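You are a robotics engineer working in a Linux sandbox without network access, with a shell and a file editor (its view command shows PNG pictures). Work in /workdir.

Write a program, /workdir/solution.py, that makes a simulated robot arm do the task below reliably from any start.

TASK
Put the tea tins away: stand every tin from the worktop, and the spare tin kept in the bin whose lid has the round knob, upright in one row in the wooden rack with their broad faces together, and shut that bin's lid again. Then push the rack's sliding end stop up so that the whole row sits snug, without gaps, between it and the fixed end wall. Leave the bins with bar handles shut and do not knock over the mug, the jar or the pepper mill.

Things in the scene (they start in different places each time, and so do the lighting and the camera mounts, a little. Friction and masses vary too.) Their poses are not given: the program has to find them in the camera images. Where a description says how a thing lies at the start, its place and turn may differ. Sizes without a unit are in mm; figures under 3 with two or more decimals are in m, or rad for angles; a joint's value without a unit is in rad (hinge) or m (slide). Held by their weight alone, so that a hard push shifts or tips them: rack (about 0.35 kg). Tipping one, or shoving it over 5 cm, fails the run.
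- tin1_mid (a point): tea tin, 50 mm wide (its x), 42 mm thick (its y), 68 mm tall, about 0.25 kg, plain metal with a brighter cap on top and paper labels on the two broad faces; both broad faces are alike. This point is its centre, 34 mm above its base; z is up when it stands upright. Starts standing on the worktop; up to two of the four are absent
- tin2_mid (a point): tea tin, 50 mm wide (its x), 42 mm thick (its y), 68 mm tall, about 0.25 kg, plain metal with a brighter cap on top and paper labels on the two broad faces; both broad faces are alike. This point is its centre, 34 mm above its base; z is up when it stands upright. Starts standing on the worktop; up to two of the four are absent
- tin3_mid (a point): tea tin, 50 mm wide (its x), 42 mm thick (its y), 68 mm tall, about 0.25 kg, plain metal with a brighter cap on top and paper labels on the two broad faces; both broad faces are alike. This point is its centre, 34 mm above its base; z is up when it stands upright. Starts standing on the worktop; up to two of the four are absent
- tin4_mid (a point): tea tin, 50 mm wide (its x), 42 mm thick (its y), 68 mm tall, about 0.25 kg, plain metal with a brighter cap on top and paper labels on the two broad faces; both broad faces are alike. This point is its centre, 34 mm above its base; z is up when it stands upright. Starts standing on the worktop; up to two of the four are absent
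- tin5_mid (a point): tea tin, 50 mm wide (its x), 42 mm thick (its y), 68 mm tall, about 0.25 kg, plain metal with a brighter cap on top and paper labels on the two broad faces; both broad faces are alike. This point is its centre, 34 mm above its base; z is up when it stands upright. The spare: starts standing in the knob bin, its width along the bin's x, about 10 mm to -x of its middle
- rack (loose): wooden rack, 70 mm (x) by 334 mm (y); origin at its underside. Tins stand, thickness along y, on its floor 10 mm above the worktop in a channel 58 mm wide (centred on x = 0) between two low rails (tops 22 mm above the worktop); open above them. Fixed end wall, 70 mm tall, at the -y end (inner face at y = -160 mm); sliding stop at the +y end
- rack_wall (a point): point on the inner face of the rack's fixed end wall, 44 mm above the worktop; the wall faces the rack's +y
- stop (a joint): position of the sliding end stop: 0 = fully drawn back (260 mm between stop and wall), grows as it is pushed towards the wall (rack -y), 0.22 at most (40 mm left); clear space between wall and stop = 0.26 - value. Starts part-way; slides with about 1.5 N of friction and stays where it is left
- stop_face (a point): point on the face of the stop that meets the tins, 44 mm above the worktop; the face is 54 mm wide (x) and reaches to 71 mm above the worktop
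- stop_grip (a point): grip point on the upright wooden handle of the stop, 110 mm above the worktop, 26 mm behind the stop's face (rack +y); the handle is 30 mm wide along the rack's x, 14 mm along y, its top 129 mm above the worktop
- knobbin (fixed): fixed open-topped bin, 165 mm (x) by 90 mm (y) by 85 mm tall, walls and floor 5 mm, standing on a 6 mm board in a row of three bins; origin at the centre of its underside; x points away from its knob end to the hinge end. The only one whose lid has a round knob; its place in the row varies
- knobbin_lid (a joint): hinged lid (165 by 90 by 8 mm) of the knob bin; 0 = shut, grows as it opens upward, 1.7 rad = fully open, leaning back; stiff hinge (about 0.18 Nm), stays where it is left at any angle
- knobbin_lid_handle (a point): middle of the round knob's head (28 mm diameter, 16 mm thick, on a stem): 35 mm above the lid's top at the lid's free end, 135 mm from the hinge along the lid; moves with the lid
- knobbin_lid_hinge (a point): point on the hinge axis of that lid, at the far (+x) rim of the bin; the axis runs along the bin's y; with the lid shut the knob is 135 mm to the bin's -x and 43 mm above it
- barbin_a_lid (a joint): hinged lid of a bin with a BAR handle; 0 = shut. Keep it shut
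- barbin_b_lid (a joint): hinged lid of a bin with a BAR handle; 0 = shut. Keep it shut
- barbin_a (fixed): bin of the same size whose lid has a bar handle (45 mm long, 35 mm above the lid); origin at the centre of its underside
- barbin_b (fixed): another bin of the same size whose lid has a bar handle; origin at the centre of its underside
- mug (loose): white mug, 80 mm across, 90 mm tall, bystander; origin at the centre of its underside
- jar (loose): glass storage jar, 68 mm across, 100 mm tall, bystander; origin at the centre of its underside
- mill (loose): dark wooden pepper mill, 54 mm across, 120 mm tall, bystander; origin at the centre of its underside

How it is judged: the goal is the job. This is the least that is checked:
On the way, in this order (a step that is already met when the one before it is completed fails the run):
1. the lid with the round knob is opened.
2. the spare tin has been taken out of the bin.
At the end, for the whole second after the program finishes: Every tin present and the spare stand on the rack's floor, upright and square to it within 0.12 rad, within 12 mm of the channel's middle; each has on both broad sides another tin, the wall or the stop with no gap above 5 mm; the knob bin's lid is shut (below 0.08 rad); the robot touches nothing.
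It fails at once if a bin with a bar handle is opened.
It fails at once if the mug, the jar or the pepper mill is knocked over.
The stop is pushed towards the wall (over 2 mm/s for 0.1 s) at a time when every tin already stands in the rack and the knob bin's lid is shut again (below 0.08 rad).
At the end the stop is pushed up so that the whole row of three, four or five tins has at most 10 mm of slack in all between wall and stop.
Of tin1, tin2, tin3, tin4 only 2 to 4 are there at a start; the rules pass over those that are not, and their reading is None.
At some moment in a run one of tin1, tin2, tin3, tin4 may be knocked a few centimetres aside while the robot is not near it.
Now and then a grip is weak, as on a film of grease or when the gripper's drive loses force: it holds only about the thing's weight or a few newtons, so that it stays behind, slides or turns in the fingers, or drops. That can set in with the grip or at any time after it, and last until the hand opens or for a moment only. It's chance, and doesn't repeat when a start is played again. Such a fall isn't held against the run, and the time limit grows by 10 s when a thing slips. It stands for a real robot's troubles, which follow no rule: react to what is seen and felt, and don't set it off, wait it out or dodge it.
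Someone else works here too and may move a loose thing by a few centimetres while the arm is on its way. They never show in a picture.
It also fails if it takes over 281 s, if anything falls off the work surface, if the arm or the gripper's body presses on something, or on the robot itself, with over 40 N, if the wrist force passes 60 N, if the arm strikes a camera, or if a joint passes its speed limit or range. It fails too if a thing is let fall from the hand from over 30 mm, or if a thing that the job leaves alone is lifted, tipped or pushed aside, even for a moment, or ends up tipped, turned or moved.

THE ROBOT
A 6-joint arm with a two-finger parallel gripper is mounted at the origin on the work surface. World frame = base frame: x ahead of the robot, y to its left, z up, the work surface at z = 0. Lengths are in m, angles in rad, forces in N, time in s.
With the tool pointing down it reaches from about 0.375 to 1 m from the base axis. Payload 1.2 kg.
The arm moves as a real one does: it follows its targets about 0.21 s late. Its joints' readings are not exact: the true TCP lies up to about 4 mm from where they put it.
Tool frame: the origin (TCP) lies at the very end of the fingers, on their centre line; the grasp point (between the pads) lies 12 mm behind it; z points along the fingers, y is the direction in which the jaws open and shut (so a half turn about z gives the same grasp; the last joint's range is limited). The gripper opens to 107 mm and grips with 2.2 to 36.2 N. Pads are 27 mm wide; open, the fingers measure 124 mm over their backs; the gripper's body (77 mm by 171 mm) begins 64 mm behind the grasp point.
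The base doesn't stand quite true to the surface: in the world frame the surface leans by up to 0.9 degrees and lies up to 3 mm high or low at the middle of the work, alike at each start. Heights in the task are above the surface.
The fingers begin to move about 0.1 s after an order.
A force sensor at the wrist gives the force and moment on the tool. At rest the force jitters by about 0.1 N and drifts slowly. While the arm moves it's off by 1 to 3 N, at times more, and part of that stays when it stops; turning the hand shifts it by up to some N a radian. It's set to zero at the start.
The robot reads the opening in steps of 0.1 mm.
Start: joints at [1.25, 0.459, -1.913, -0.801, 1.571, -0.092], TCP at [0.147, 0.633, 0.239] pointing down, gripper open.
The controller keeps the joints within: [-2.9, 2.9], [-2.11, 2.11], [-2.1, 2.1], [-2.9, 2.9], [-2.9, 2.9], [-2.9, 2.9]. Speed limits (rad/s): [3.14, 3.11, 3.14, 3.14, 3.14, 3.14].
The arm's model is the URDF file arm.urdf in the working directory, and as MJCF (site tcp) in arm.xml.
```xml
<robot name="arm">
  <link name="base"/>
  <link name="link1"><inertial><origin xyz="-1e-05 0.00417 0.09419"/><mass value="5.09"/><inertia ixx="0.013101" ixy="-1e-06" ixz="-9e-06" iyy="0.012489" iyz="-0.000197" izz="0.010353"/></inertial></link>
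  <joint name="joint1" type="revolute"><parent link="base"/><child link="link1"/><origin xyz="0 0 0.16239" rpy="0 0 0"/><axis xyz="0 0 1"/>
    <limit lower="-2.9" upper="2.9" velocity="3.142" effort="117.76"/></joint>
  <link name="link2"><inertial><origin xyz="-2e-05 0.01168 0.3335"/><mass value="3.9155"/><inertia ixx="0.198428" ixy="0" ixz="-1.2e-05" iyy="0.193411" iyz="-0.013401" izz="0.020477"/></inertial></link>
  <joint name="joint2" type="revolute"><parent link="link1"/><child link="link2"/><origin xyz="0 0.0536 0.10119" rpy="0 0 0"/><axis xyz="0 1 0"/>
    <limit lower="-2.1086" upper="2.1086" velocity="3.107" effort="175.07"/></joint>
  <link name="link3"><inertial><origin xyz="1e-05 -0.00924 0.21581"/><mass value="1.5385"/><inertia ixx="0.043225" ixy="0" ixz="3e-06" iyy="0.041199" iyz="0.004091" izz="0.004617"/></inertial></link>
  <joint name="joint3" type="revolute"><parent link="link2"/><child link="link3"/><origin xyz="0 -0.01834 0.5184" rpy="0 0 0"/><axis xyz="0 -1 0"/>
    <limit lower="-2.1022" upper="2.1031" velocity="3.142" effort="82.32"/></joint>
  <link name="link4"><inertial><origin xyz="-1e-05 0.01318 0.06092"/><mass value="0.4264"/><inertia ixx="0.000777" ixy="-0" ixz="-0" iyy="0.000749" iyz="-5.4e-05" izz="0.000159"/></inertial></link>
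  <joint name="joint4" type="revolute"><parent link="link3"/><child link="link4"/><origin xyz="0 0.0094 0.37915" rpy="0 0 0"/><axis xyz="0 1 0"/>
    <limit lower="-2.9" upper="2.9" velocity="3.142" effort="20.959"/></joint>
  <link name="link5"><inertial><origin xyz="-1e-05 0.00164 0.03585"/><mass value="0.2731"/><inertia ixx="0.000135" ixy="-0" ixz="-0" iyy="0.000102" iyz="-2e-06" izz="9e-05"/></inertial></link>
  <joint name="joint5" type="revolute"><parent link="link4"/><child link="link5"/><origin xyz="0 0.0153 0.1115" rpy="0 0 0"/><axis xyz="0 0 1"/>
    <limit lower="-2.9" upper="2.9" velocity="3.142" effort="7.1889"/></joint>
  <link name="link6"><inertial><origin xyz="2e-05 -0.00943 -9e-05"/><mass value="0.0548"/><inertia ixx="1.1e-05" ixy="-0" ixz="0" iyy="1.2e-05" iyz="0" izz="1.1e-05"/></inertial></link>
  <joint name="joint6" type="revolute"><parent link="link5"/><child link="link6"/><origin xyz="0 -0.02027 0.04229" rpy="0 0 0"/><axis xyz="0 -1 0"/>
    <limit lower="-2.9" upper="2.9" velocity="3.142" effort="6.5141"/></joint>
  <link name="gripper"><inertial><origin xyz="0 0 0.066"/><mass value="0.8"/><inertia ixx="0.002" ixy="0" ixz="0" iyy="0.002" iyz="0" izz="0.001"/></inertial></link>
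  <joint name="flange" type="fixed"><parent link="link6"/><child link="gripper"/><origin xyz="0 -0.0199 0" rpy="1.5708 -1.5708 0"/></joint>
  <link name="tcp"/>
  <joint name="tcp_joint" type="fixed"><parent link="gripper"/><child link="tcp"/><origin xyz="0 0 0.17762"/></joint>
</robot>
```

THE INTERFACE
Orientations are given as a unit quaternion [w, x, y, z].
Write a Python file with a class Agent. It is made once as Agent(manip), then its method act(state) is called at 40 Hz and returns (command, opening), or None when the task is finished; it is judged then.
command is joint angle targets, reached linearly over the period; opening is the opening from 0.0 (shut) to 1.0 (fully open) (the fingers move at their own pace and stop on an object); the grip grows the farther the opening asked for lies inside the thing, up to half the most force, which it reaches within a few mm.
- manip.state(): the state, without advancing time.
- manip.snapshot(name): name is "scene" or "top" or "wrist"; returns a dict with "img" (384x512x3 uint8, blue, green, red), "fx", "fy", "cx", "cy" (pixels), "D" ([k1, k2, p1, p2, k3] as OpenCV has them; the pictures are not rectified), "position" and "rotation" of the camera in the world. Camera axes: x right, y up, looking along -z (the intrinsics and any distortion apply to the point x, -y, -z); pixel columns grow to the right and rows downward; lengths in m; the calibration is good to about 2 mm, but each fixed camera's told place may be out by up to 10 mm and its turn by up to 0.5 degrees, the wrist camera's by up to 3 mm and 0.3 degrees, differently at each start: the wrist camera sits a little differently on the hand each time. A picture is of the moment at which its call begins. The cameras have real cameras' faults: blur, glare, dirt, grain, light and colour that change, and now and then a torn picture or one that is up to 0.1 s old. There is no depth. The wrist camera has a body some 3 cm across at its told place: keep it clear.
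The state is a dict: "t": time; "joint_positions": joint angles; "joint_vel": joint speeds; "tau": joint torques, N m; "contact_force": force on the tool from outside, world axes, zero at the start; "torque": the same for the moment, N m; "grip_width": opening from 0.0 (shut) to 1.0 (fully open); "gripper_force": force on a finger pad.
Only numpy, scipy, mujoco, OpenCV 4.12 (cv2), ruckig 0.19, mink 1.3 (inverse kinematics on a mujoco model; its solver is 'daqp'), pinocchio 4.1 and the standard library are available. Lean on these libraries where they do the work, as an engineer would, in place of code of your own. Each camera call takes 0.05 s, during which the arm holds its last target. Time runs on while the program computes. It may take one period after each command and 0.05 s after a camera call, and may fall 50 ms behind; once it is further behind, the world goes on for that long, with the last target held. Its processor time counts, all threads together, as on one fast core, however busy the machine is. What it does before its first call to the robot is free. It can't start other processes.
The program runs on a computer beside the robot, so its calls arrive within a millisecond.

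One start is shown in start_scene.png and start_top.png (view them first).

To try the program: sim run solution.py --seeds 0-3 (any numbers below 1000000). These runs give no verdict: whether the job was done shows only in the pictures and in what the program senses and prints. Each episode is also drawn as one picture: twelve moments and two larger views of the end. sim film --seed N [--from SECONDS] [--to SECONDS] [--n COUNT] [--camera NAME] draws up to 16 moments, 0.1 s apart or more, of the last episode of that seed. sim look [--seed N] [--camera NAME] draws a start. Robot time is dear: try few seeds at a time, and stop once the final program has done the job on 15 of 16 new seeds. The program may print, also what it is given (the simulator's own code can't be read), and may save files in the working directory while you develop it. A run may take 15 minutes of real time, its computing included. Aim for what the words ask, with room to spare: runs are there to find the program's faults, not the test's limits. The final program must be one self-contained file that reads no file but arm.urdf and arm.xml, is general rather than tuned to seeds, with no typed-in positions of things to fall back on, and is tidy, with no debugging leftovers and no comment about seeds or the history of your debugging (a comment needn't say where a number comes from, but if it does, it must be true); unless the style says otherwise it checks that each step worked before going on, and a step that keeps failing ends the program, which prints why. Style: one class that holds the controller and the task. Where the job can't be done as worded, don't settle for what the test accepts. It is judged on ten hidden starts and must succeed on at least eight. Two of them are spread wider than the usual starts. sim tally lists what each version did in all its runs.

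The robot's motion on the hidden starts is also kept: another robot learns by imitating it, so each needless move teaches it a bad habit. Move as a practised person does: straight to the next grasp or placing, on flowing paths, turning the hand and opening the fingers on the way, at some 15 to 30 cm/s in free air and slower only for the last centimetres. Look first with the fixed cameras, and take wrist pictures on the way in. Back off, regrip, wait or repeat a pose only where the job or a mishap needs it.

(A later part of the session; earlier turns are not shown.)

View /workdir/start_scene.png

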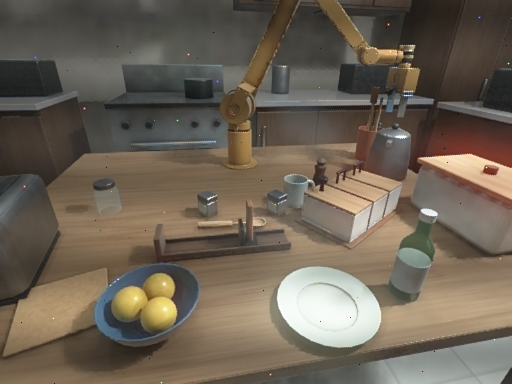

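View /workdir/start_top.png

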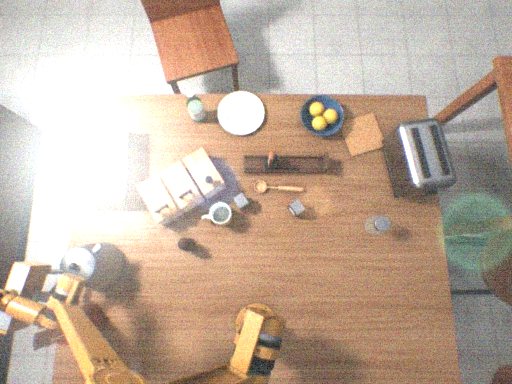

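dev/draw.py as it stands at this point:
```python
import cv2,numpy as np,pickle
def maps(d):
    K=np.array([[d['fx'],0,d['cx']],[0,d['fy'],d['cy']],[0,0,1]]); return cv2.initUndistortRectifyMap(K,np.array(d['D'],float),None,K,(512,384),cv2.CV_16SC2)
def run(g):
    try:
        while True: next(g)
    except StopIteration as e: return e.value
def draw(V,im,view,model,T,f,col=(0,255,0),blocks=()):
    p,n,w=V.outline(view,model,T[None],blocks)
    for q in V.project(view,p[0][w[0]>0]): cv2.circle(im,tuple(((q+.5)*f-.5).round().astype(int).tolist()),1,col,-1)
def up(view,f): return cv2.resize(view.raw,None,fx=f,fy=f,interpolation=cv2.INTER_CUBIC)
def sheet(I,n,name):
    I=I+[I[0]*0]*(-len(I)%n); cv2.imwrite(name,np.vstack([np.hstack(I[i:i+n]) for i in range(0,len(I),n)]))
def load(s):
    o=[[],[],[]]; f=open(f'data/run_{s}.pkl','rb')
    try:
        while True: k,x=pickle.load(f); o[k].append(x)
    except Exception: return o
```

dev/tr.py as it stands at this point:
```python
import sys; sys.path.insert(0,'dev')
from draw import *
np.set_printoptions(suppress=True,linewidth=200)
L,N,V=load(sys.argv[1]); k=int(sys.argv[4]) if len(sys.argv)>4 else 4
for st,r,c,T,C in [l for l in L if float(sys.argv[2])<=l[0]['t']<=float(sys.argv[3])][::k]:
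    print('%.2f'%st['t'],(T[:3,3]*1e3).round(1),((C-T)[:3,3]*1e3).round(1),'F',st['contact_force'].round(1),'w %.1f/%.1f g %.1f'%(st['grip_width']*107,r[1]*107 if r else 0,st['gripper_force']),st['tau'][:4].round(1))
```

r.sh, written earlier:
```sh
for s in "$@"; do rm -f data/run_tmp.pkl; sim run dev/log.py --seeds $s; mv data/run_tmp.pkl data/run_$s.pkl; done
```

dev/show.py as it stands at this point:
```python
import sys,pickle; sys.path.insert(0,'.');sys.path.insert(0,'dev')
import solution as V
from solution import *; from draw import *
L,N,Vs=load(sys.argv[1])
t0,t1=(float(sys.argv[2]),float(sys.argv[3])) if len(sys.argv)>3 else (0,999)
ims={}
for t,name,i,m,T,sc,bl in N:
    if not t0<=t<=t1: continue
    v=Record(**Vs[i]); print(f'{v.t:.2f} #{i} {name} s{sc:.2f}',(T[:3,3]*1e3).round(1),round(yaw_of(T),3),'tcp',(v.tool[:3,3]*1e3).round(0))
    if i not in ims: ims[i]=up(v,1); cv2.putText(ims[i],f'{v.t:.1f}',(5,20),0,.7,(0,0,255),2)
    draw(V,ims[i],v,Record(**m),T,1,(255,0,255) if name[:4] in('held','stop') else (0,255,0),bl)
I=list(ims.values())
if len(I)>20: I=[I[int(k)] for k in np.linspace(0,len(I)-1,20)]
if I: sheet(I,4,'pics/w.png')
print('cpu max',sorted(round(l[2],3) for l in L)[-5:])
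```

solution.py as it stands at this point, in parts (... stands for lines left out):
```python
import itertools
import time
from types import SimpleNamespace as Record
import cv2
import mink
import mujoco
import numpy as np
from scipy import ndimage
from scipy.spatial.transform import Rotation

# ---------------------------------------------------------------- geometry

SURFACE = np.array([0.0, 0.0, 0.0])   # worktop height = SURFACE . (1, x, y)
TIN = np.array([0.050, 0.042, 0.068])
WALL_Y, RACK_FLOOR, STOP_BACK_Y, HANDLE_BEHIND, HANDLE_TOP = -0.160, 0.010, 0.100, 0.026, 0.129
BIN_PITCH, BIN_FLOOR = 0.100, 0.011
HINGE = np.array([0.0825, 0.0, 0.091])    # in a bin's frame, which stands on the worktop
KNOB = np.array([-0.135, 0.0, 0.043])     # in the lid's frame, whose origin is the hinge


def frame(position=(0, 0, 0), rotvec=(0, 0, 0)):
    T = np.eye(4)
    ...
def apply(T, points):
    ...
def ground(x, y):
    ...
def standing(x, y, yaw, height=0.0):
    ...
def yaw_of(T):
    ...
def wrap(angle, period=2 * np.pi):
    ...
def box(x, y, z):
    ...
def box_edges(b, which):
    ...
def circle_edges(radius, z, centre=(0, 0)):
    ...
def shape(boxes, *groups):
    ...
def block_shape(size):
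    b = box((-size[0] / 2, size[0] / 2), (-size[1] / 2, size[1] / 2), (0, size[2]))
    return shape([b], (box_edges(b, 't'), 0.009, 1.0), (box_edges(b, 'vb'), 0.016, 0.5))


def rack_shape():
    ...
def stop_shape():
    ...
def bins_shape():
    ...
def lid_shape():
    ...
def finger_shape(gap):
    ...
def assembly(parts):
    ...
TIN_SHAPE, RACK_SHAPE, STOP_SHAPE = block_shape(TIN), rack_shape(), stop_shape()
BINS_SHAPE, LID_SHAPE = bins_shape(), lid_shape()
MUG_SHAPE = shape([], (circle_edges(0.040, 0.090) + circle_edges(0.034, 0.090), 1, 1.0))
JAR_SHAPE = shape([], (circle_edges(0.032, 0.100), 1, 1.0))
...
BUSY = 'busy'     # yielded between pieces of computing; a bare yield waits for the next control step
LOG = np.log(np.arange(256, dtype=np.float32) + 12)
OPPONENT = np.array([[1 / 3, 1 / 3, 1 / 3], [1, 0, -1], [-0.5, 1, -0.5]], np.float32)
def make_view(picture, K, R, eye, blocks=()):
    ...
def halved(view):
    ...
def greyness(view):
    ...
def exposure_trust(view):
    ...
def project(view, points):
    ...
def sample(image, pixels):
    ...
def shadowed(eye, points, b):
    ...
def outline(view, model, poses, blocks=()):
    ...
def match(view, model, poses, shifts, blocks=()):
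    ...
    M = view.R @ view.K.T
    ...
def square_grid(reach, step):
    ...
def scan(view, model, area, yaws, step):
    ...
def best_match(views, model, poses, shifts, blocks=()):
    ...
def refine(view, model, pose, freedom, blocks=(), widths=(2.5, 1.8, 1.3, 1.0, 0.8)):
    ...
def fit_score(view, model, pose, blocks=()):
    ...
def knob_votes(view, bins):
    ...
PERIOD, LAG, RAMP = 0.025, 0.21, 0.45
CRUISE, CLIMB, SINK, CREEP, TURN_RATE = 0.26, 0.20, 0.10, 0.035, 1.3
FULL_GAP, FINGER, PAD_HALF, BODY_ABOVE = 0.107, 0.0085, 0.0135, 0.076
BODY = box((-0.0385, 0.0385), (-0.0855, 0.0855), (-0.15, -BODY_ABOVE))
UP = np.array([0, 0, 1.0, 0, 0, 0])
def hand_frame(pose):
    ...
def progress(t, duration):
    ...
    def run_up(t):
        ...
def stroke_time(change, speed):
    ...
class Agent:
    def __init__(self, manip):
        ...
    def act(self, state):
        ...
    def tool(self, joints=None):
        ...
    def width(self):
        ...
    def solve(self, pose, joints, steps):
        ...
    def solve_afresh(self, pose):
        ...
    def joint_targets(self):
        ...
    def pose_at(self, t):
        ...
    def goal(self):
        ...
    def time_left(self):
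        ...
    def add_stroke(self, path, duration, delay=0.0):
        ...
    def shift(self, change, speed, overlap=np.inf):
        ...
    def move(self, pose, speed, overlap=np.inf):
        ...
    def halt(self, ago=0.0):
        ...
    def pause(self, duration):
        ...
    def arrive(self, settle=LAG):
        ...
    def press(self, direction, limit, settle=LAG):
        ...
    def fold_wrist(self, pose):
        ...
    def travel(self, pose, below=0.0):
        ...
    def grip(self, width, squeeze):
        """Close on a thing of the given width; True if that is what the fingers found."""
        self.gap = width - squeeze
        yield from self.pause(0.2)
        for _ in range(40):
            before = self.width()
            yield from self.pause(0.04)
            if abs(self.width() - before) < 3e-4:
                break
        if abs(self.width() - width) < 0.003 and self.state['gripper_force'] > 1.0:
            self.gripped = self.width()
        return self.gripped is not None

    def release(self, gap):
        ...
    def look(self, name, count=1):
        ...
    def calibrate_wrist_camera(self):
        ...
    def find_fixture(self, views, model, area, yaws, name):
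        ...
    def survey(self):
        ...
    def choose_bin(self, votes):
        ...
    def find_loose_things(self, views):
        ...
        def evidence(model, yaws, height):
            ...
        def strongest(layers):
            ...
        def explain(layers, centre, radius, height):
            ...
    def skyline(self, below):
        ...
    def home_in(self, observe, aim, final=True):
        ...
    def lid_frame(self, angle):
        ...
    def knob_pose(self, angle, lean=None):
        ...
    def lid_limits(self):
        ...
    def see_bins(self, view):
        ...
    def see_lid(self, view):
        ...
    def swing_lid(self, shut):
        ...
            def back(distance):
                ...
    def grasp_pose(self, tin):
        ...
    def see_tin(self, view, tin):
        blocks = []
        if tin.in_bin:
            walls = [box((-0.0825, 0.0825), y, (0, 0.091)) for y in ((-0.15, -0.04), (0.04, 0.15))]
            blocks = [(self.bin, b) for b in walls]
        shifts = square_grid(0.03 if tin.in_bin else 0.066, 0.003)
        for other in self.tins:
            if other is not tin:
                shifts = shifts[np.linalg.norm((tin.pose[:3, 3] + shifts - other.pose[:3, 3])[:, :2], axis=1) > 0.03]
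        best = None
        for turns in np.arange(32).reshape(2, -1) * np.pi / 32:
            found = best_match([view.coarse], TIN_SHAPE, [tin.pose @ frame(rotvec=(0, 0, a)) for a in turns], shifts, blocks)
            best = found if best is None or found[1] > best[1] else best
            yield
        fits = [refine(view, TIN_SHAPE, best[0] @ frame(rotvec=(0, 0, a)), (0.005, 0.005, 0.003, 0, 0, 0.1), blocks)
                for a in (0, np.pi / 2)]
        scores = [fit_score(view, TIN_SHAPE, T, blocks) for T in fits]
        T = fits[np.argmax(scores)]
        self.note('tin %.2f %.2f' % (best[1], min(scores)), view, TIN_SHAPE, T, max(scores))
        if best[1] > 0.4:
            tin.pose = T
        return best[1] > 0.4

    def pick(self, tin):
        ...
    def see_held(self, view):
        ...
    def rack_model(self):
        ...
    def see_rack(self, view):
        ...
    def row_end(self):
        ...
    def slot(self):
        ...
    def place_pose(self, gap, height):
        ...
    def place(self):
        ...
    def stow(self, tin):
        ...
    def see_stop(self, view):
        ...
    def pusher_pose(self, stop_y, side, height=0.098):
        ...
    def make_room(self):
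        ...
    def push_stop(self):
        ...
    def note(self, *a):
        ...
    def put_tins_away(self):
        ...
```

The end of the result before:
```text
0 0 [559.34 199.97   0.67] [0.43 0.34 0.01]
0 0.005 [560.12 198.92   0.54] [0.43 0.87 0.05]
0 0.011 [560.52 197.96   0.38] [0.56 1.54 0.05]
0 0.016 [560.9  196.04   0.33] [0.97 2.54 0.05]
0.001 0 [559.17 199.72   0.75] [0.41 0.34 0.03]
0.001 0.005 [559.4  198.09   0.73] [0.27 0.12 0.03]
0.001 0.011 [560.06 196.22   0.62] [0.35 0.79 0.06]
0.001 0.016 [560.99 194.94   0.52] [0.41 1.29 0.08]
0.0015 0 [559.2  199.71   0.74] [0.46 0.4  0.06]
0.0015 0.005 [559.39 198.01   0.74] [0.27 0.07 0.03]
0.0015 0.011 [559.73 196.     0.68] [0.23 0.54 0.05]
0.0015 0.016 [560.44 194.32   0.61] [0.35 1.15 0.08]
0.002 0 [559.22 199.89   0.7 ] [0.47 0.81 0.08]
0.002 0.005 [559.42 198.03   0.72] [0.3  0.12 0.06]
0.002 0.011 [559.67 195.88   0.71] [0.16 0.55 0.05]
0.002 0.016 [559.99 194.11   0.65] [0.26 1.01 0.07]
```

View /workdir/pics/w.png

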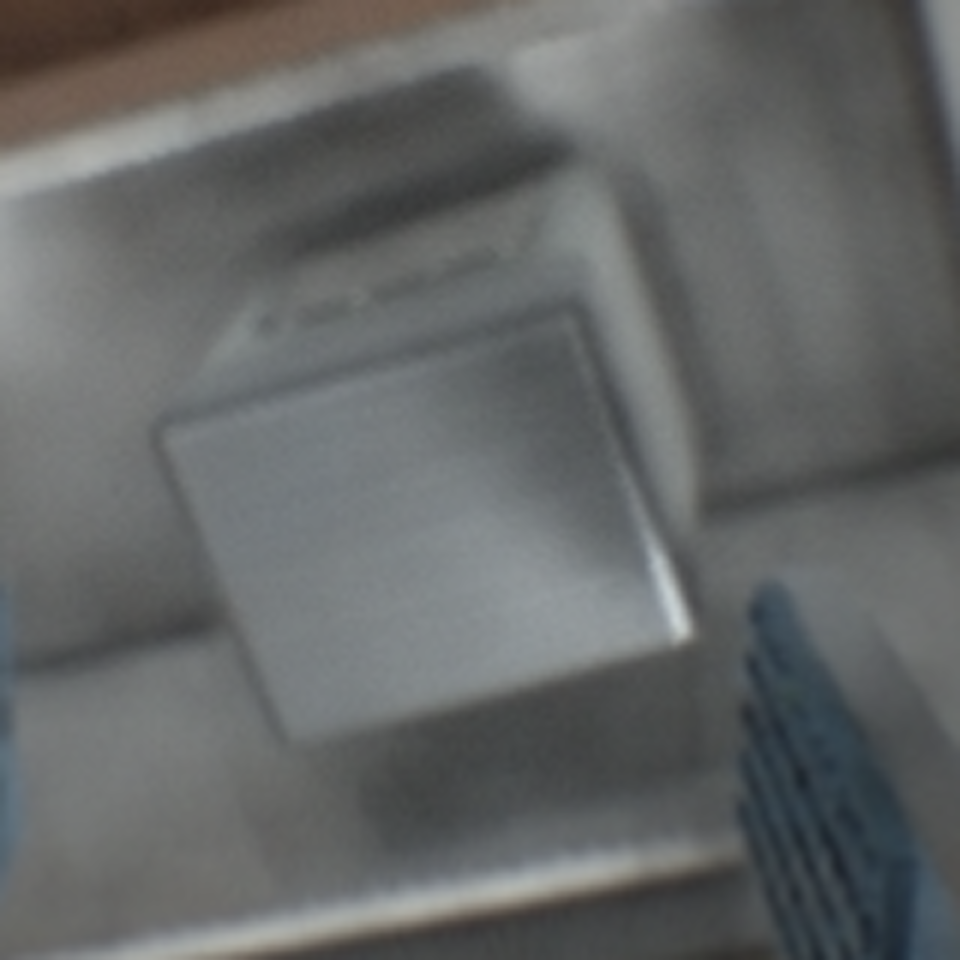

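```bash
cd /workdir; python - <<'E'
s=open('solution.py').read()
s=s.replace('''    return shape([b], (box_edges(b, 't'), 0.009, 1.0), (box_edges(b, 'vb'), 0.016, 0.5))''','''    top = b + [(BEVEL, BEVEL, 0), (-BEVEL, -BEVEL, 0)]
    return shape([b], (box_edges(top, 't'), 0.009, 1.0), (box_edges(b, 'vb'), 0.016, 0.5))''')
s=s.replace("WALL_Y, RACK_FLOOR,","BEVEL = 0.0013    # a tin's edges are rounded, so its top looks this much smaller on each side\nWALL_Y, RACK_FLOOR,",1)
s=s.replace("(0.005, 0.005, 0.003, 0, 0, 0.1), blocks)","(0.005, 0.005, 0, 0, 0, 0.1), blocks)")
s=s.replace('''if abs(self.width() - width) < 0.003 and self.state['gripper_force'] > 1.0:
            self.gripped = self.width()''','''if -0.003 < self.width() - width < 0.005 and self.state['gripper_force'] > 1.0:
            self.gripped = width''')
open('solution.py','w').write(s)
E
sed -i 's/^L,N,Vs=load/np.set_printoptions(suppress=True);L,N,Vs=load/' dev/show.py
bash dev/r.sh 1; python dev/show.py 1 13 99
```

View /workdir/pics/w.png

```text
seed 1: ran (29.2 s, 0.2 s of it while the program computed)
  peaks (forces smoothed over 0.04 s; joint_speed as a share of its limit): {'wrist_N': 12.19, 'joint_speed': 0.46}
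  printed:
    placed True [  -0.  -135.6   17.8] [ 0.6632 -0.2393  0.0636]
    Giving up: dropped
seed 1 drawn, picture: /workdir/pics/film_57_1.png
1 run
16.00 #14 held [-5.7 -1.6 52.7] tilt 0.060 s0.63 [ 653.1 -165.3  149.9] 0.192 tcp [ 650. -171.  203.]
16.00 #14 rack s0.50 [ 648.5 -105.9   -1.1] 0.105 tcp [ 650. -171.  203.]
16.23 #15 held [-6.  -1.5 53.3] tilt 0.054 s0.60 [ 664.8 -210.8  139.3] 0.142 tcp [ 661. -216.  193.]
16.23 #15 rack s0.45 [ 649.1 -104.5   -1.8] 0.105 tcp [ 661. -216.  193.]
20.43 #16 lidangle 0.00 s0.89 [642.1 236.5  90.8] 0.56 tcp [676. 196. 281.]
20.62 #17 lidangle 0.00 s0.85 [641.6 237.4  90.4] 0.56 tcp [678. 237. 279.]
20.82 #18 lidangle 0.00 s0.77 [641.4 237.7  90.1] 0.56 tcp [679. 257. 269.]
21.02 #19 lidangle 0.00 s0.84 [641.4 237.7  89.7] 0.56 tcp [672. 255. 249.]
21.23 #20 lidangle 0.00 s0.79 [641.1 237.3  89.3] 0.56 tcp [653. 243. 234.]
21.43 #21 lidangle 0.00 s0.73 [640.8 236.8  88.9] 0.56 tcp [630. 229. 220.]
21.62 #22 lidangle 0.00 s0.73 [643.3 238.1  90.4] 0.56 tcp [607. 214. 205.]
25.60 #23 tin 0.79 0.31 s0.87 [431.8 -11.    0. ] -2.219 tcp [468.  48. 168.]
25.82 #24 tin 0.86 0.39 s0.90 [432.  -11.2   0. ] -2.212 tcp [448.   8. 161.]
cpu max [0.033, 0.033, 0.034, 0.039, 0.093]
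```

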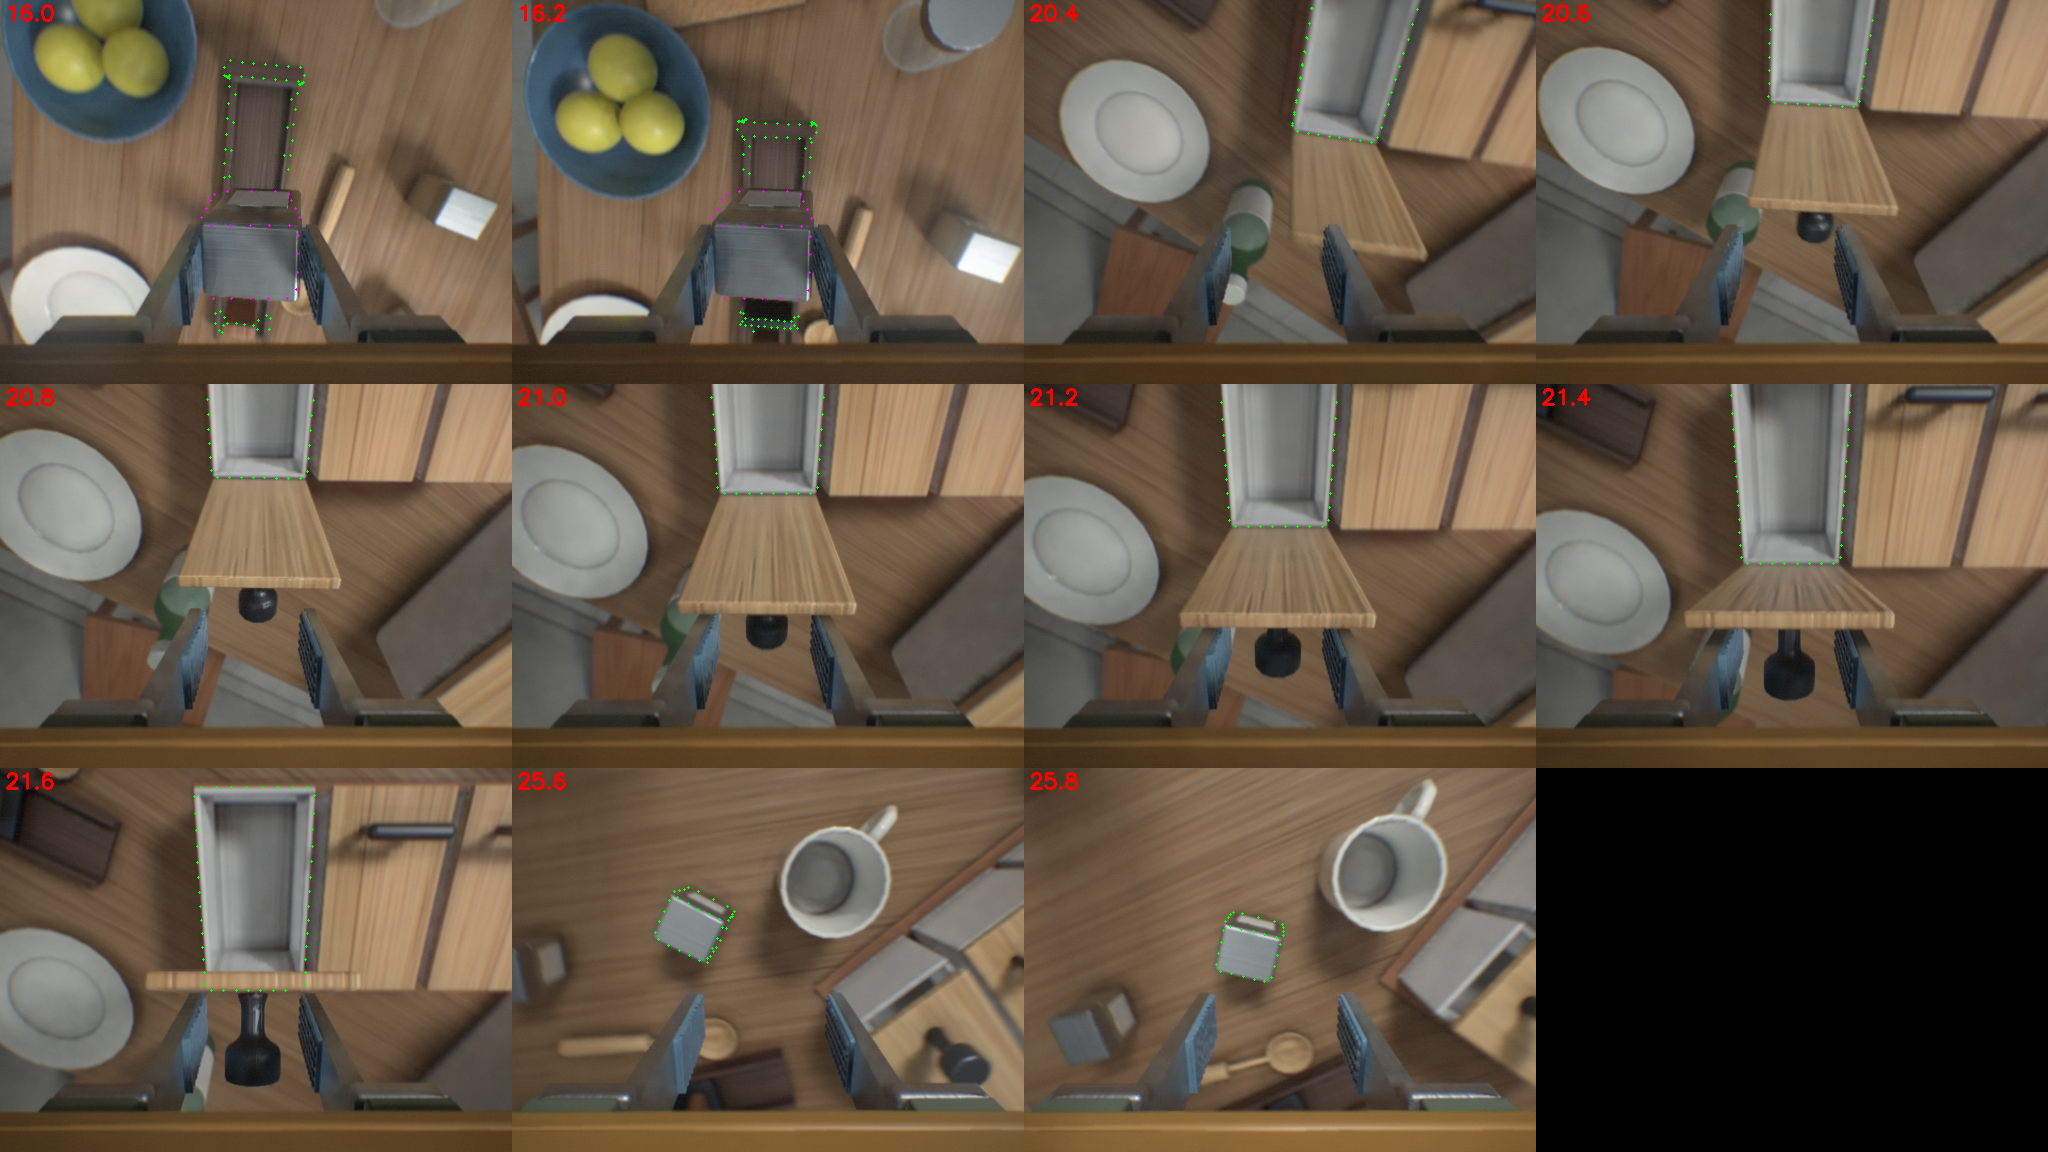

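```bash
cd /workdir; cat > dev/t8.py <<'E'
import sys,pickle; sys.path.insert(0,'.');sys.path.insert(0,'dev')
import solution as V
from solution import *; from draw import *
np.set_printoptions(suppress=True,linewidth=200)
L,N,Vs=load(1)
def tri(key,model,h,lo,hi,zs):
  for z in zs:
    R=[]
    for t,name,i,m,T,sc,bl in N:
        if name.split()[0]!=key or not lo<t<hi or sc<.5: continue
        d=Vs[i]; v=make_view(d['raw'],d['K'],d['R'],d['eye'],d['blocks']); T=T.copy(); T[:3,3]+=(v.eye-T[:3,3]-(0,0,h))*(z-T[2,3])/(v.eye[2]-T[2,3]-h)
        T=refine(v,model,T,(.005,.005,0,0,0,.1)); R.append(np.r_[T[:2,3]*1e3,fit_score(v,model,T)])
    R=np.array(R); print(key,z,len(R),R.mean(0).round(2),R.std(0).round(2))
tri('lid',LID_SHAPE,.008,0,9,(.083,.086,.089,.092,.095))
tri('lidangle',LID_SHAPE,0,0,99,(.083,.086,.089,.092,.095))
tri('tin',TIN_SHAPE,.068,0,15,(0,.003,.006,.009,.012))
tri('tin',TIN_SHAPE,.068,15,99,(-.006,-.003,0,.003))
for n in N[:16]: print(n[0],n[1],n[4][:3,3].round(4))
E
python dev/t8.py; python dev/tr.py 1 12.4 14.2 3;python dev/tr.py 1 17 19.2 3;  python dev/tr.py 1 27 30 3
```

View /workdir/pics/film_57_1.png

```text
lid 0.083 3 [646.34 239.11   0.74] [0.17 1.61 0.06]
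lid 0.086 3 [645.17 238.59   0.81] [0.17 1.07 0.03]
lid 0.089 3 [644.17 238.2    0.83] [0.18 0.69 0.02]
lid 0.092 3 [643.32 237.94   0.83] [0.22 0.58 0.01]
lid 0.095 3 [642.33 237.72   0.8 ] [0.57 0.35 0.02]
lidangle 0.083 7 [642.99 238.71   0.92] [1.55 0.76 0.06]
lidangle 0.086 7 [641.83 237.84   0.93] [0.52 0.38 0.04]
lidangle 0.089 7 [641.28 237.35   0.93] [0.87 0.62 0.04]
lidangle 0.092 7 [640.71 236.77   0.91] [1.09 0.92 0.05]
lidangle 0.095 7 [640.15 236.16   0.82] [0.97 1.97 0.08]
tin 0 6 [558.5  198.64   0.8 ] [0.29 1.09 0.03]
tin 0.003 6 [558.79 197.9    0.8 ] [0.23 1.06 0.04]
tin 0.006 6 [559.12 197.17   0.78] [0.15 1.01 0.04]
tin 0.009 6 [559.51 196.47   0.74] [0.17 0.92 0.05]
tin 0.012 6 [559.91 195.75   0.7 ] [0.28 0.92 0.06]
tin -0.006 2 [432.98 -12.56   0.89] [0.26 0.14 0.02]
tin -0.003 2 [432.45 -11.83   0.89] [0.17 0.03 0.01]
tin 0 2 [431.9  -11.1    0.88] [0.07 0.07 0.01]
tin 0.003 2 [431.36 -10.36   0.87] [0.02 0.17 0.01]
4.4 bins [0.5196 0.2791 0.0021]
4.4 lid [0.6426 0.2385 0.0933]
4.6 bins [0.5201 0.2784 0.0009]
4.6 lid [0.6435 0.2379 0.092 ]
4.8 bins [0.5201 0.2783 0.0004]
4.8 lid [0.6435 0.2374 0.0912]
10.55 tin 0.58 0.41 [0.5598 0.1967 0.0112]
10.775 tin 0.57 0.48 [0.5597 0.1967 0.0112]
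11.0 tin 0.62 0.42 [0.5596 0.1966 0.0112]
11.225 tin 0.55 0.48 [0.5599 0.1936 0.0112]
11.45 tin 0.64 0.39 [0.5596 0.1959 0.0112]
11.675 tin 0.70 0.37 [0.5597 0.1957 0.0112]
16.0 held [-5.7 -1.6 52.7] tilt 0.060 [ 0.6531 -0.1653  0.1499]
16.1 rack [ 0.6485 -0.1059 -0.0011]
16.225 held [-6.  -1.5 53.3] tilt 0.054 [ 0.6648 -0.2108  0.1393]
16.325 rack [ 0.6491 -0.1045 -0.0018]
12.40 [559.8 195.6  89.9] [ -0.    0.  -20.8] F [-4.7  2.1  0.2] w 66.0/66.0 g 0.0 [  0.9 -25.4   4.5   1.6]
12.47 [559.7 195.7  82.6] [  0.   -0.  -18.7] F [-5.1  2.5 -0.3] w 66.0/66.0 g 0.0 [  0.9 -26.1   4.4   1.6]
12.55 [559.6 195.6  75.5] [  0.1   0.  -15.2] F [-4.5  2.6  0.1] w 66.0/66.0 g 0.0 [  0.9 -27.3   4.4   1.6]
12.62 [559.6 195.6  69.4] [  0.2   0.  -10.7] F [-4.8  2.6 -0.4] w 66.0/66.0 g 0.0 [  0.9 -28.5   4.4   1.6]
12.70 [559.5 195.6  64.6] [ 0.2  0.  -6.4] F [-5.   2.5  0.2] w 66.0/66.0 g 0.0 [  0.9 -29.2   4.4   1.7]
12.78 [559.5 195.6  61.4] [ 0.2  0.  -3.2] F [-4.9  2.5 -0.4] w 66.0/66.0 g 0.0 [  0.9 -29.1   4.4   1.7]
12.85 [559.6 195.6  59.8] [ 0.1  0.  -1.5] F [-4.6  2.8 -0.3] w 66.0/38.0 g 0.0 [  0.9 -28.2   4.3   1.6]
12.93 [559.7 195.7  59.1] [ 0.   0.  -0.9] F [-4.7  2.3 -0.2] w 66.0/38.0 g 0.0 [  0.9 -27.1   4.2   1.6]
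13.00 [559.8 195.7  58.9] [-0.1 -0.  -0.7] F [-4.7  2.3 -0.2] w 61.5/38.0 g 0.0 [  0.9 -26.4   4.2   1.6]
13.07 [559.9 195.8  58.9] [-0.2 -0.1 -0.6] F [-3.6  3.7  4.9] w 51.8/38.0 g 17.9 [  0.8 -25.7   4.    1.4]
13.15 [559.9 195.8  58.9] [-0.2 -0.1 -0.6] F [-4.   2.8  3.1] w 51.8/38.0 g 17.8 [  0.8 -25.1   3.9   1.4]
13.22 [559.9 195.8  58.9] [-0.2 -0.1 -0.3] F [-3.9  2.9  2.9] w 51.8/38.0 g 17.8 [  0.8 -24.4   3.8   1.4]
13.30 [559.9 195.8  58.9] [-0.2 -0.1  2.1] F [-4.1  3.1  3.4] w 51.8/38.0 g 17.8 [  0.7 -24.2   3.7   1.3]
13.38 [559.9 195.8  58.9] [-0.2 -0.1  7.8] F [-3.9  3.2  3.3] w 51.8/38.0 g 17.8 [  0.7 -27.3   3.8   1.6]
13.45 [559.8 195.7  59. ] [-0.1 -0.  17. ] F [-4.6  2.3 -3.9] w 51.8/38.0 g 17.6 [  0.7 -35.5   4.6   2.6]
13.53 [559.  195.5  61.2] [ 0.7  0.2 27.4] F [-4.7  2.5 -4.5] w 51.8/38.0 g 17.6 [  0.6 -41.1   6.    2.7]
13.60 [558.3 195.3  67.3] [ 1.4  0.3 35.9] F [-5.1  2.1 -4.2] w 51.8/38.0 g 17.6 [  0.6 -41.1   7.1   2.7]
13.68 [558.7 195.4  77.5] [ 1.   0.3 40.8] F [-4.8  2.2 -3.9] w 51.8/38.0 g 17.6 [  0.6 -38.6   6.8   2.6]
13.75 [559.3 195.5  90.5] [ 0.4  0.1 42.7] F [-4.2  2.2 -3.3] w 51.8/38.0 g 17.6 [  0.6 -35.3   6.7   2.5]
13.82 [559.7 195.6 105. ] [-0.   0.  43.2] F [-4.3  2.4 -4.3] w 51.8/38.0 g 17.6 [  0.5 -32.8   6.7   2.5]
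13.90 [560.  195.7 119.9] [-0.3 -0.  43.3] F [-4.5  2.5 -3.3] w 51.8/38.0 g 17.6 [  0.5 -31.9   6.9   2.5]
13.97 [560.1 195.7 134.7] [-0.4 -0.1 42.7] F [-4.5  2.5 -3. ] w 51.8/38.0 g 17.6 [  0.5 -31.8   7.1   2.5]
14.05 [560.1 195.7 149.6] [-0.4 -0.1 39.5] F [-4.6  2.1 -2.8] w 51.8/38.0 g 17.6 [  0.5 -31.2   7.2   2.4]
14.12 [560.1 195.7 164.1] [-0.4 -0.1 33.2] F [-4.6  2.6 -3.1] w 51.8/38.0 g 17.6 [  0.5 -29.6   7.1   2.4]
14.20 [560.1 195.7 177.3] [-0.1 -1.2 24.6] F [-4.5  2.5 -2.1] w 51.8/38.0 g 17.6 [  0.5 -27.4   6.9   2.3]
17.00 [ 663.1 -237.9  115.2] [  0.    0.1 -22.3] F [-4.   4.1 -2.4] w 51.8/38.0 g 17.6 [  0.9 -33.8   7.6   2.1]
17.07 [ 662.9 -237.8  107.2] [  0.1   0.  -21.5] F [-4.2  3.8 -3.5] w 51.8/38.0 g 17.6 [  0.9 -35.6   7.8   2.1]
17.15 [ 663.1 -237.8   99.6] [  0.   -0.1 -20.1] F [-3.6  4.5 -3.2] w 51.8/38.0 g 17.6 [  0.9 -35.4   6.6   2.1]
17.23 [ 663.3 -237.9   92.7] [ -0.1  -0.3 -18.3] F [-4.2  4.2 -3.7] w 51.8/38.0 g 17.6 [  0.8 -34.4   6.5   2.2]
17.30 [ 663.3 -237.9   86.1] [ -0.1  -0.6 -15.6] F [-4.2  4.  -3.3] w 51.8/38.0 g 17.6 [  0.5 -34.2   6.7   2.2]
17.38 [ 663.3 -237.9   80.3] [ -0.1  -1.1 -12.8] F [-4.3  3.7 -3.6] w 51.8/38.0 g 17.6 [ -0.2 -34.6   6.8   2.2]
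17.45 [ 663.3 -237.9   75.3] [ -0.1  -1.6 -10.4] F [-4.2  4.3 -2.7] w 51.8/38.0 g 17.6 [ -1.2 -34.8   6.8   2.2]
17.52 [ 663.4 -238.1   71.4] [-0. -2. -9.] F [-3.8  4.  -2.9] w 51.8/38.0 g 17.6 [ -1.6 -34.5   7.3   2.2]
17.60 [ 663.2 -238.4   68. ] [ 0.2 -2.1 -8.2] F [-4.1  4.1 -2.8] w 51.8/38.0 g 17.6 [ -1.4 -34.    8.3   2.2]
17.68 [ 663.2 -239.    65.2] [ 0.2 -2.  -7.7] F [-4.5  3.9 -3. ] w 51.8/38.0 g 17.6 [ -1.3 -33.7   8.1   2.2]
17.75 [ 663.3 -239.3   63.4] [-0.   0.   0.2] F [-1.6  5.8  9.6] w 51.8/66.0 g 18.3 [ -2.6 -28.9   5.5   0.8]
17.82 [ 663.5 -239.5   63.3] [-0.2  0.2  0.2] F [-3.7  6.8  9.4] w 52.0/66.0 g 18.5 [ -1.8 -30.9   5.2   0.2]
17.90 [ 663.9 -240.    62.2] [-0.7  0.6  1.3] F [-2.9  4.3 -1.1] w 60.2/66.0 g 0.4 [ -0.9 -36.4   5.7   2.1]
17.98 [ 663.5 -239.8   62.1] [-0.3  0.5  1.6] F [-3.5  4.  -0.6] w 64.8/66.0 g 0.4 [ -0.6 -37.8   6.    2.3]
18.05 [ 663.4 -239.7   62.3] [-0.1  0.4  3.1] F [-3.4  4.1 -0.6] w 65.8/66.0 g 0.4 [ -0.5 -37.2   5.9   2.4]
18.12 [ 663.3 -239.7   62.9] [-0.   0.3  7.3] F [-3.3  3.9 -0.6] w 65.9/66.0 g 0.3 [ -0.3 -37.6   5.9   2.4]
18.20 [ 663.1 -239.6   64. ] [ 0.1  0.3 14.5] F [-3.2  4.  -0.7] w 66.0/66.0 g 0.4 [ -0.1 -39.5   6.1   2.5]
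18.27 [ 662.9 -239.5   66.8] [ 0.4  0.2 23.2] F [-3.   4.1 -1.1] w 66.0/66.0 g 0.4 [  0.1 -41.5   7.2   2.6]
18.35 [ 662.6 -239.4   72.2] [ 0.6  0.2 30.9] F [-3.1  4.3 -1.1] w 66.0/50.0 g 0.3 [  0.3 -42.2   8.1   2.6]
18.43 [ 662.6 -239.4   81.1] [ 0.7  2.3 35.7] F [-4.2  4.1 -0.2] w 64.5/50.0 g 0.0 [  0.7 -40.9   7.9   2.3]
18.50 [ 662.9 -239.5   92.2] [ 0.6  8.2 38.6] F [-4.4  4.   0.4] w 54.4/50.0 g 0.0 [  1.8 -43.    6.5   2.1]
18.57 [ 663.3 -238.7  104.6] [ 0.4 17.9 40.2] F [-4.4  3.7 -0.3] w 50.9/50.0 g 0.0 [  3.2 -43.1   4.9   2.2]
18.65 [ 663.5 -235.3  118.1] [ 0.7 29.6 40.9] F [-4.2  3.7 -0.5] w 50.2/50.0 g 0.0 [  4.5 -40.9   5.2   2.2]
18.73 [ 663.7 -228.3  132.2] [ 1.1 41.  41.4] F [-4.   2.8  0.3] w 50.0/50.0 g 0.0 [  5.  -39.    5.4   2.2]
18.80 [ 664.2 -217.5  146.5] [ 1.2 49.6 42. ] F [-4.   3.7  0.1] w 50.0/50.0 g 0.0 [  4.9 -38.1   5.6   2.2]
18.88 [ 664.8 -202.9  161. ] [ 1.1 54.5 42.6] F [-4.3  3.6  0.6] w 50.0/50.0 g 0.0 [  3.9 -37.4   5.9   2.2]
18.95 [ 665.5 -185.7  175.7] [ 1.  56.8 42.9] F [-3.5  4.2 -0.5] w 50.0/50.0 g 0.0 [  2.6 -36.2   6.2   2.2]
19.02 [ 666.3 -167.1  190.7] [ 0.9 57.8 42.9] F [-4.2  4.4  0.3] w 50.0/50.0 g 0.0 [  1.8 -35.2   6.4   2.1]
19.10 [ 666.9 -148.   205.7] [ 0.8 58.1 42.4] F [-3.9  4.8 -0.5] w 50.0/50.0 g 0.0 [  1.5 -34.4   6.5   2.1]
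19.18 [ 667.5 -128.6  220.8] [ 0.7 58.2 39.9] F [-4.7  3.7 -0.2] w 50.0/50.0 g 0.0 [  1.3 -33.5   6.5   2.1]
27.00 [431.9 -11.2  45.8] [ 0.1 -0.  -1.8] F [1.4 3.  0.2] w 66.0/66.0 g 0.0 [ -1.2 -24.5   1.8   1.7]
27.07 [432.  -11.2  45. ] [ 0.  0. -1.] F [1.3 3.4 0. ] w 66.0/38.0 g 0.0 [ -1.2 -23.1   1.8   1.7]
27.15 [432.1 -11.2  44.7] [-0.1  0.  -0.7] F [1.1 2.8 0.1] w 64.5/38.0 g 0.0 [ -1.2 -22.2   1.8   1.7]
27.23 [432.1 -11.2  44.5] [-0.1  0.  -0.5] F [1.3 2.8 0. ] w 53.0/38.0 g 0.0 [ -1.2 -22.    1.8   1.7]
27.30 [432.1 -11.1  44.5] [-0.2 -0.1 -0.5] F [2.  3.5 2. ] w 50.0/38.0 g 18.1 [ -1.2 -21.1   1.8   1.6]
27.38 [432.1 -11.1  44.5] [-0.2 -0.1 -0.4] F [2.1 3.3 2.7] w 50.0/38.0 g 18.1 [ -1.2 -20.6   1.7   1.5]
27.45 [432.1 -11.1  44.4] [-0.2 -0.1  1.2] F [1.9 3.9 1.3] w 50.0/38.0 g 18.1 [ -1.2 -20.7   1.7   1.6]
27.52 [432.1 -11.1  44.3] [-0.1 -0.1  5.8] F [1.8 3.9 1.7] w 50.0/38.0 g 18.1 [ -1.2 -22.8   1.7   1.8]
27.60 [432.1 -11.1  44.4] [-0.1 -0.  13.9] F [ 1.5  3.  -2.2] w 50.0/38.0 g 18.1 [ -1.1 -31.1   1.8   2.7]
27.68 [431.6 -11.1  46.3] [ 0.4 -0.1 23.5] F [ 1.7  2.8 -2.1] w 50.0/38.0 g 18.1 [ -1.2 -36.    1.9   2.7]
27.75 [431.3 -11.   51.7] [ 0.7 -0.1 32.3] F [ 1.   3.5 -2.2] w 50.0/38.0 g 18.1 [ -1.1 -36.5   2.6   2.7]
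27.82 [431.1 -11.   60.6] [ 0.9 -0.2 38.4] F [ 0.7  3.3 -1.6] w 49.8/38.0 g 18.1 [ -1.1 -34.9   3.9   2.7]
27.90 [431.2 -11.1  72.5] [0. 0. 0.] F [ 1.1  2.8 -0.4] w 43.4/0.0 g 0.0 [ -1.1 -31.3   3.9   2.3]
```

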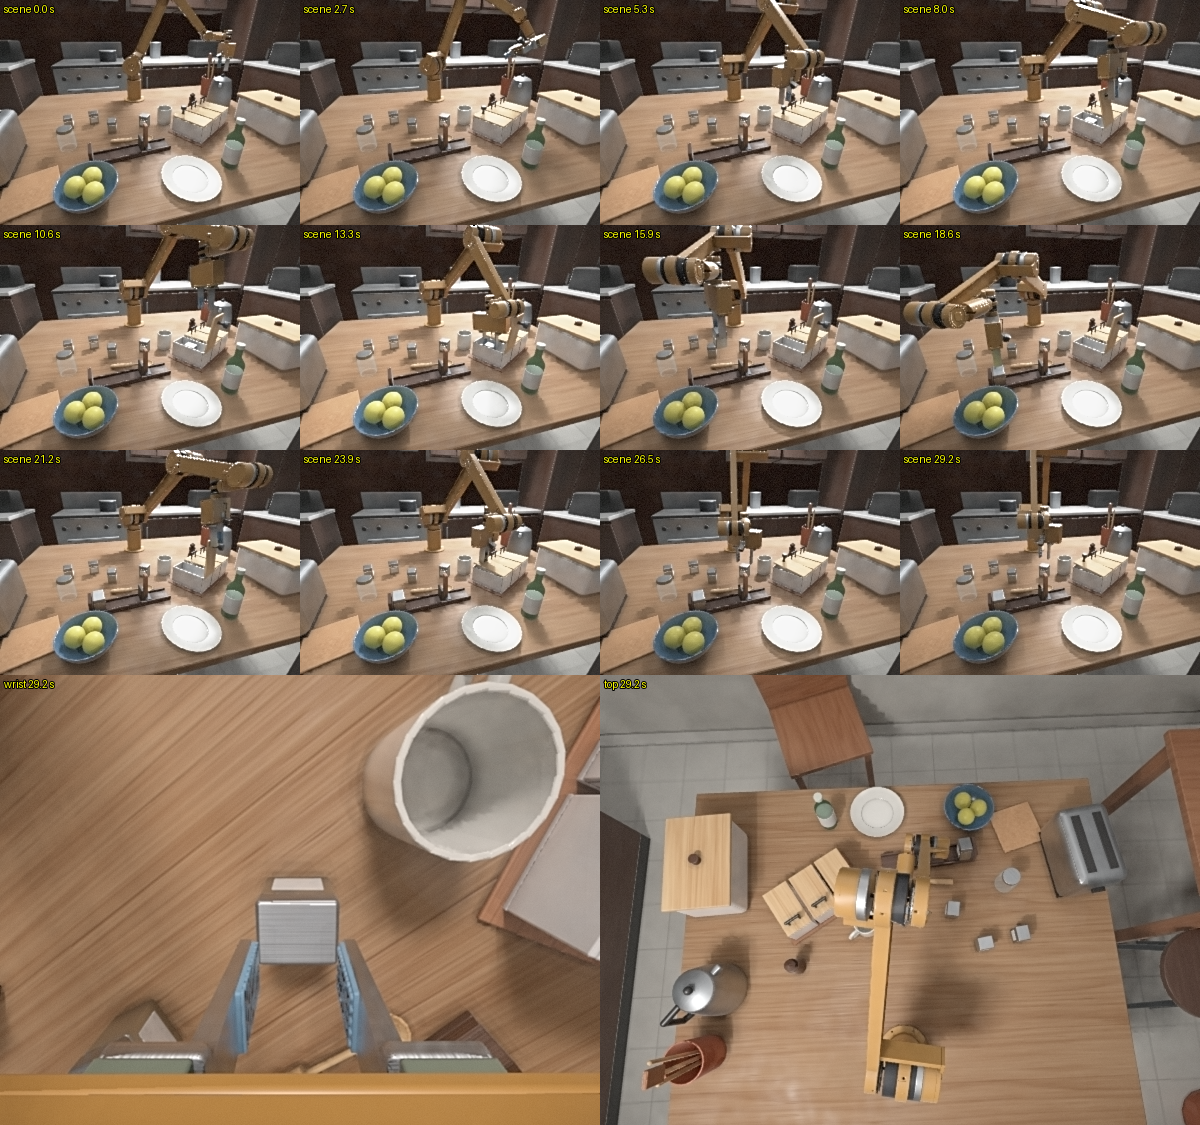

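```bash
cd /workdir; cat > dev/touch.py <<'E'
exec(open('/workdir/dev/log.py').read())
Log=Agent
class Agent(Log):
    def put_tins_away(s):
        s.lid_plan=None
        yield from s.calibrate_wrist_camera(); yield from s.survey(); print('cal',s.camera_shift['wrist'].round(4))
        s.gap=0.05
        yield from s.arrive(.3)
        yield from s.see_bins(s.look('wrist')); yield from s.see_bins(s.look('wrist')); print('bin z',s.bin[2,3], s.bins[2,3])
        s.gap=0
        def touch(name,p,yaw,h):
            P=np.r_[p[:2],h+.012,yaw,0,0]; s.travel(P); yield from s.arrive(.2)
            s.shift(-.022*UP,.015); yield from s.pause(.2); r=yield from s.press(UP[:3],2.0); print(name,r,(s.tool()[:3,3]*1e3).round(1),'nominal',h); s.shift(.02*UP,.1)
        yield from touch('lid',apply(s.bin,(.03,0,0)),yaw_of(s.bin)-np.pi,.099)
        T=s.rack.copy(); s.travel(np.r_[apply(T,(0,-.09,.17)),-np.pi/2,0,0]); s.gap=.107; yield from s.arrive(.3)
        yield from s.see_rack(s.look('wrist')); yield from s.see_rack(s.look('wrist')); print('rack z',s.rack[2,3]); s.gap=0
        yield from touch('rackfloor',apply(s.rack,(0,-.1,0)),-np.pi/2,.01)
        for p in eval(open('/workdir/data/pts').read()):
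            yield from touch('table',np.array(p),np.arctan2(p[1],p[0])-np.pi,0)
E
echo "[(.67,-.02),(.42,-.06),(.27,-.36)]" > data/pts; sim run dev/touch.py --seeds 20
echo "[(.62,-.31),(.30,-.24),(.42,.0)]" > data/pts;  echo "[(.68,-.1),(.30,-.25),(.30,.30)]" > data/pts; sim run dev/touch.py --seeds 2
```

```text
seed 20: ran (27.6 s, 0.2 s of it while the program computed)
  peaks (forces smoothed over 0.04 s; joint_speed as a share of its limit): {'wrist_N': 21.23, 'joint_speed': 0.52}; upsets: ['tin1 was moved 26 mm at 11.6 s']
  printed:
    cal [-0.0005  0.0009  0.0005]
    bin z 0.00021580320999665947 0.0007142819798623317
    lid True [538.7 212.1 100.3] nominal 0.099
    rack z 0.0008560434065262004
    rackfloor True [ 558.6 -255.4    8.5] nominal 0.01
    table True [ 6.7e+02 -2.0e+01 -6.0e-01] nominal 0
    table True [419.9 -59.9   0.5] nominal 0
    table True [ 270.  -360.    -1.1] nominal 0
seed 20 drawn, picture: /workdir/pics/film_58_20.png
1 run
seed 2: stopped at 26.22 s: the force at the wrist passed 60 N (26.22 s, 0.21 s of it while the program computed)
  peaks (forces smoothed over 0.04 s; joint_speed as a share of its limit): {'wrist_N': 66.88, 'joint_speed': 0.5}; upsets: ['tin1 was moved 19 mm at 20.2 s']
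  printed:
    cal [ 0.0021  0.0004 -0.001 ]
    bin z -0.0010561479667388907 -0.0004706578917140441
    lid True [583.6 250.8 100.3] nominal 0.099
    rack z 0.002654965541260434
    rackfloor True [ 593.7 -326.7    8. ] nominal 0.01
    table True [ 680. -100.   -1.] nominal 0
    table True [ 300.  -249.9   -0.4] nominal 0
seed 2 drawn, picture: /workdir/pics/film_59_2.png
1 run
```

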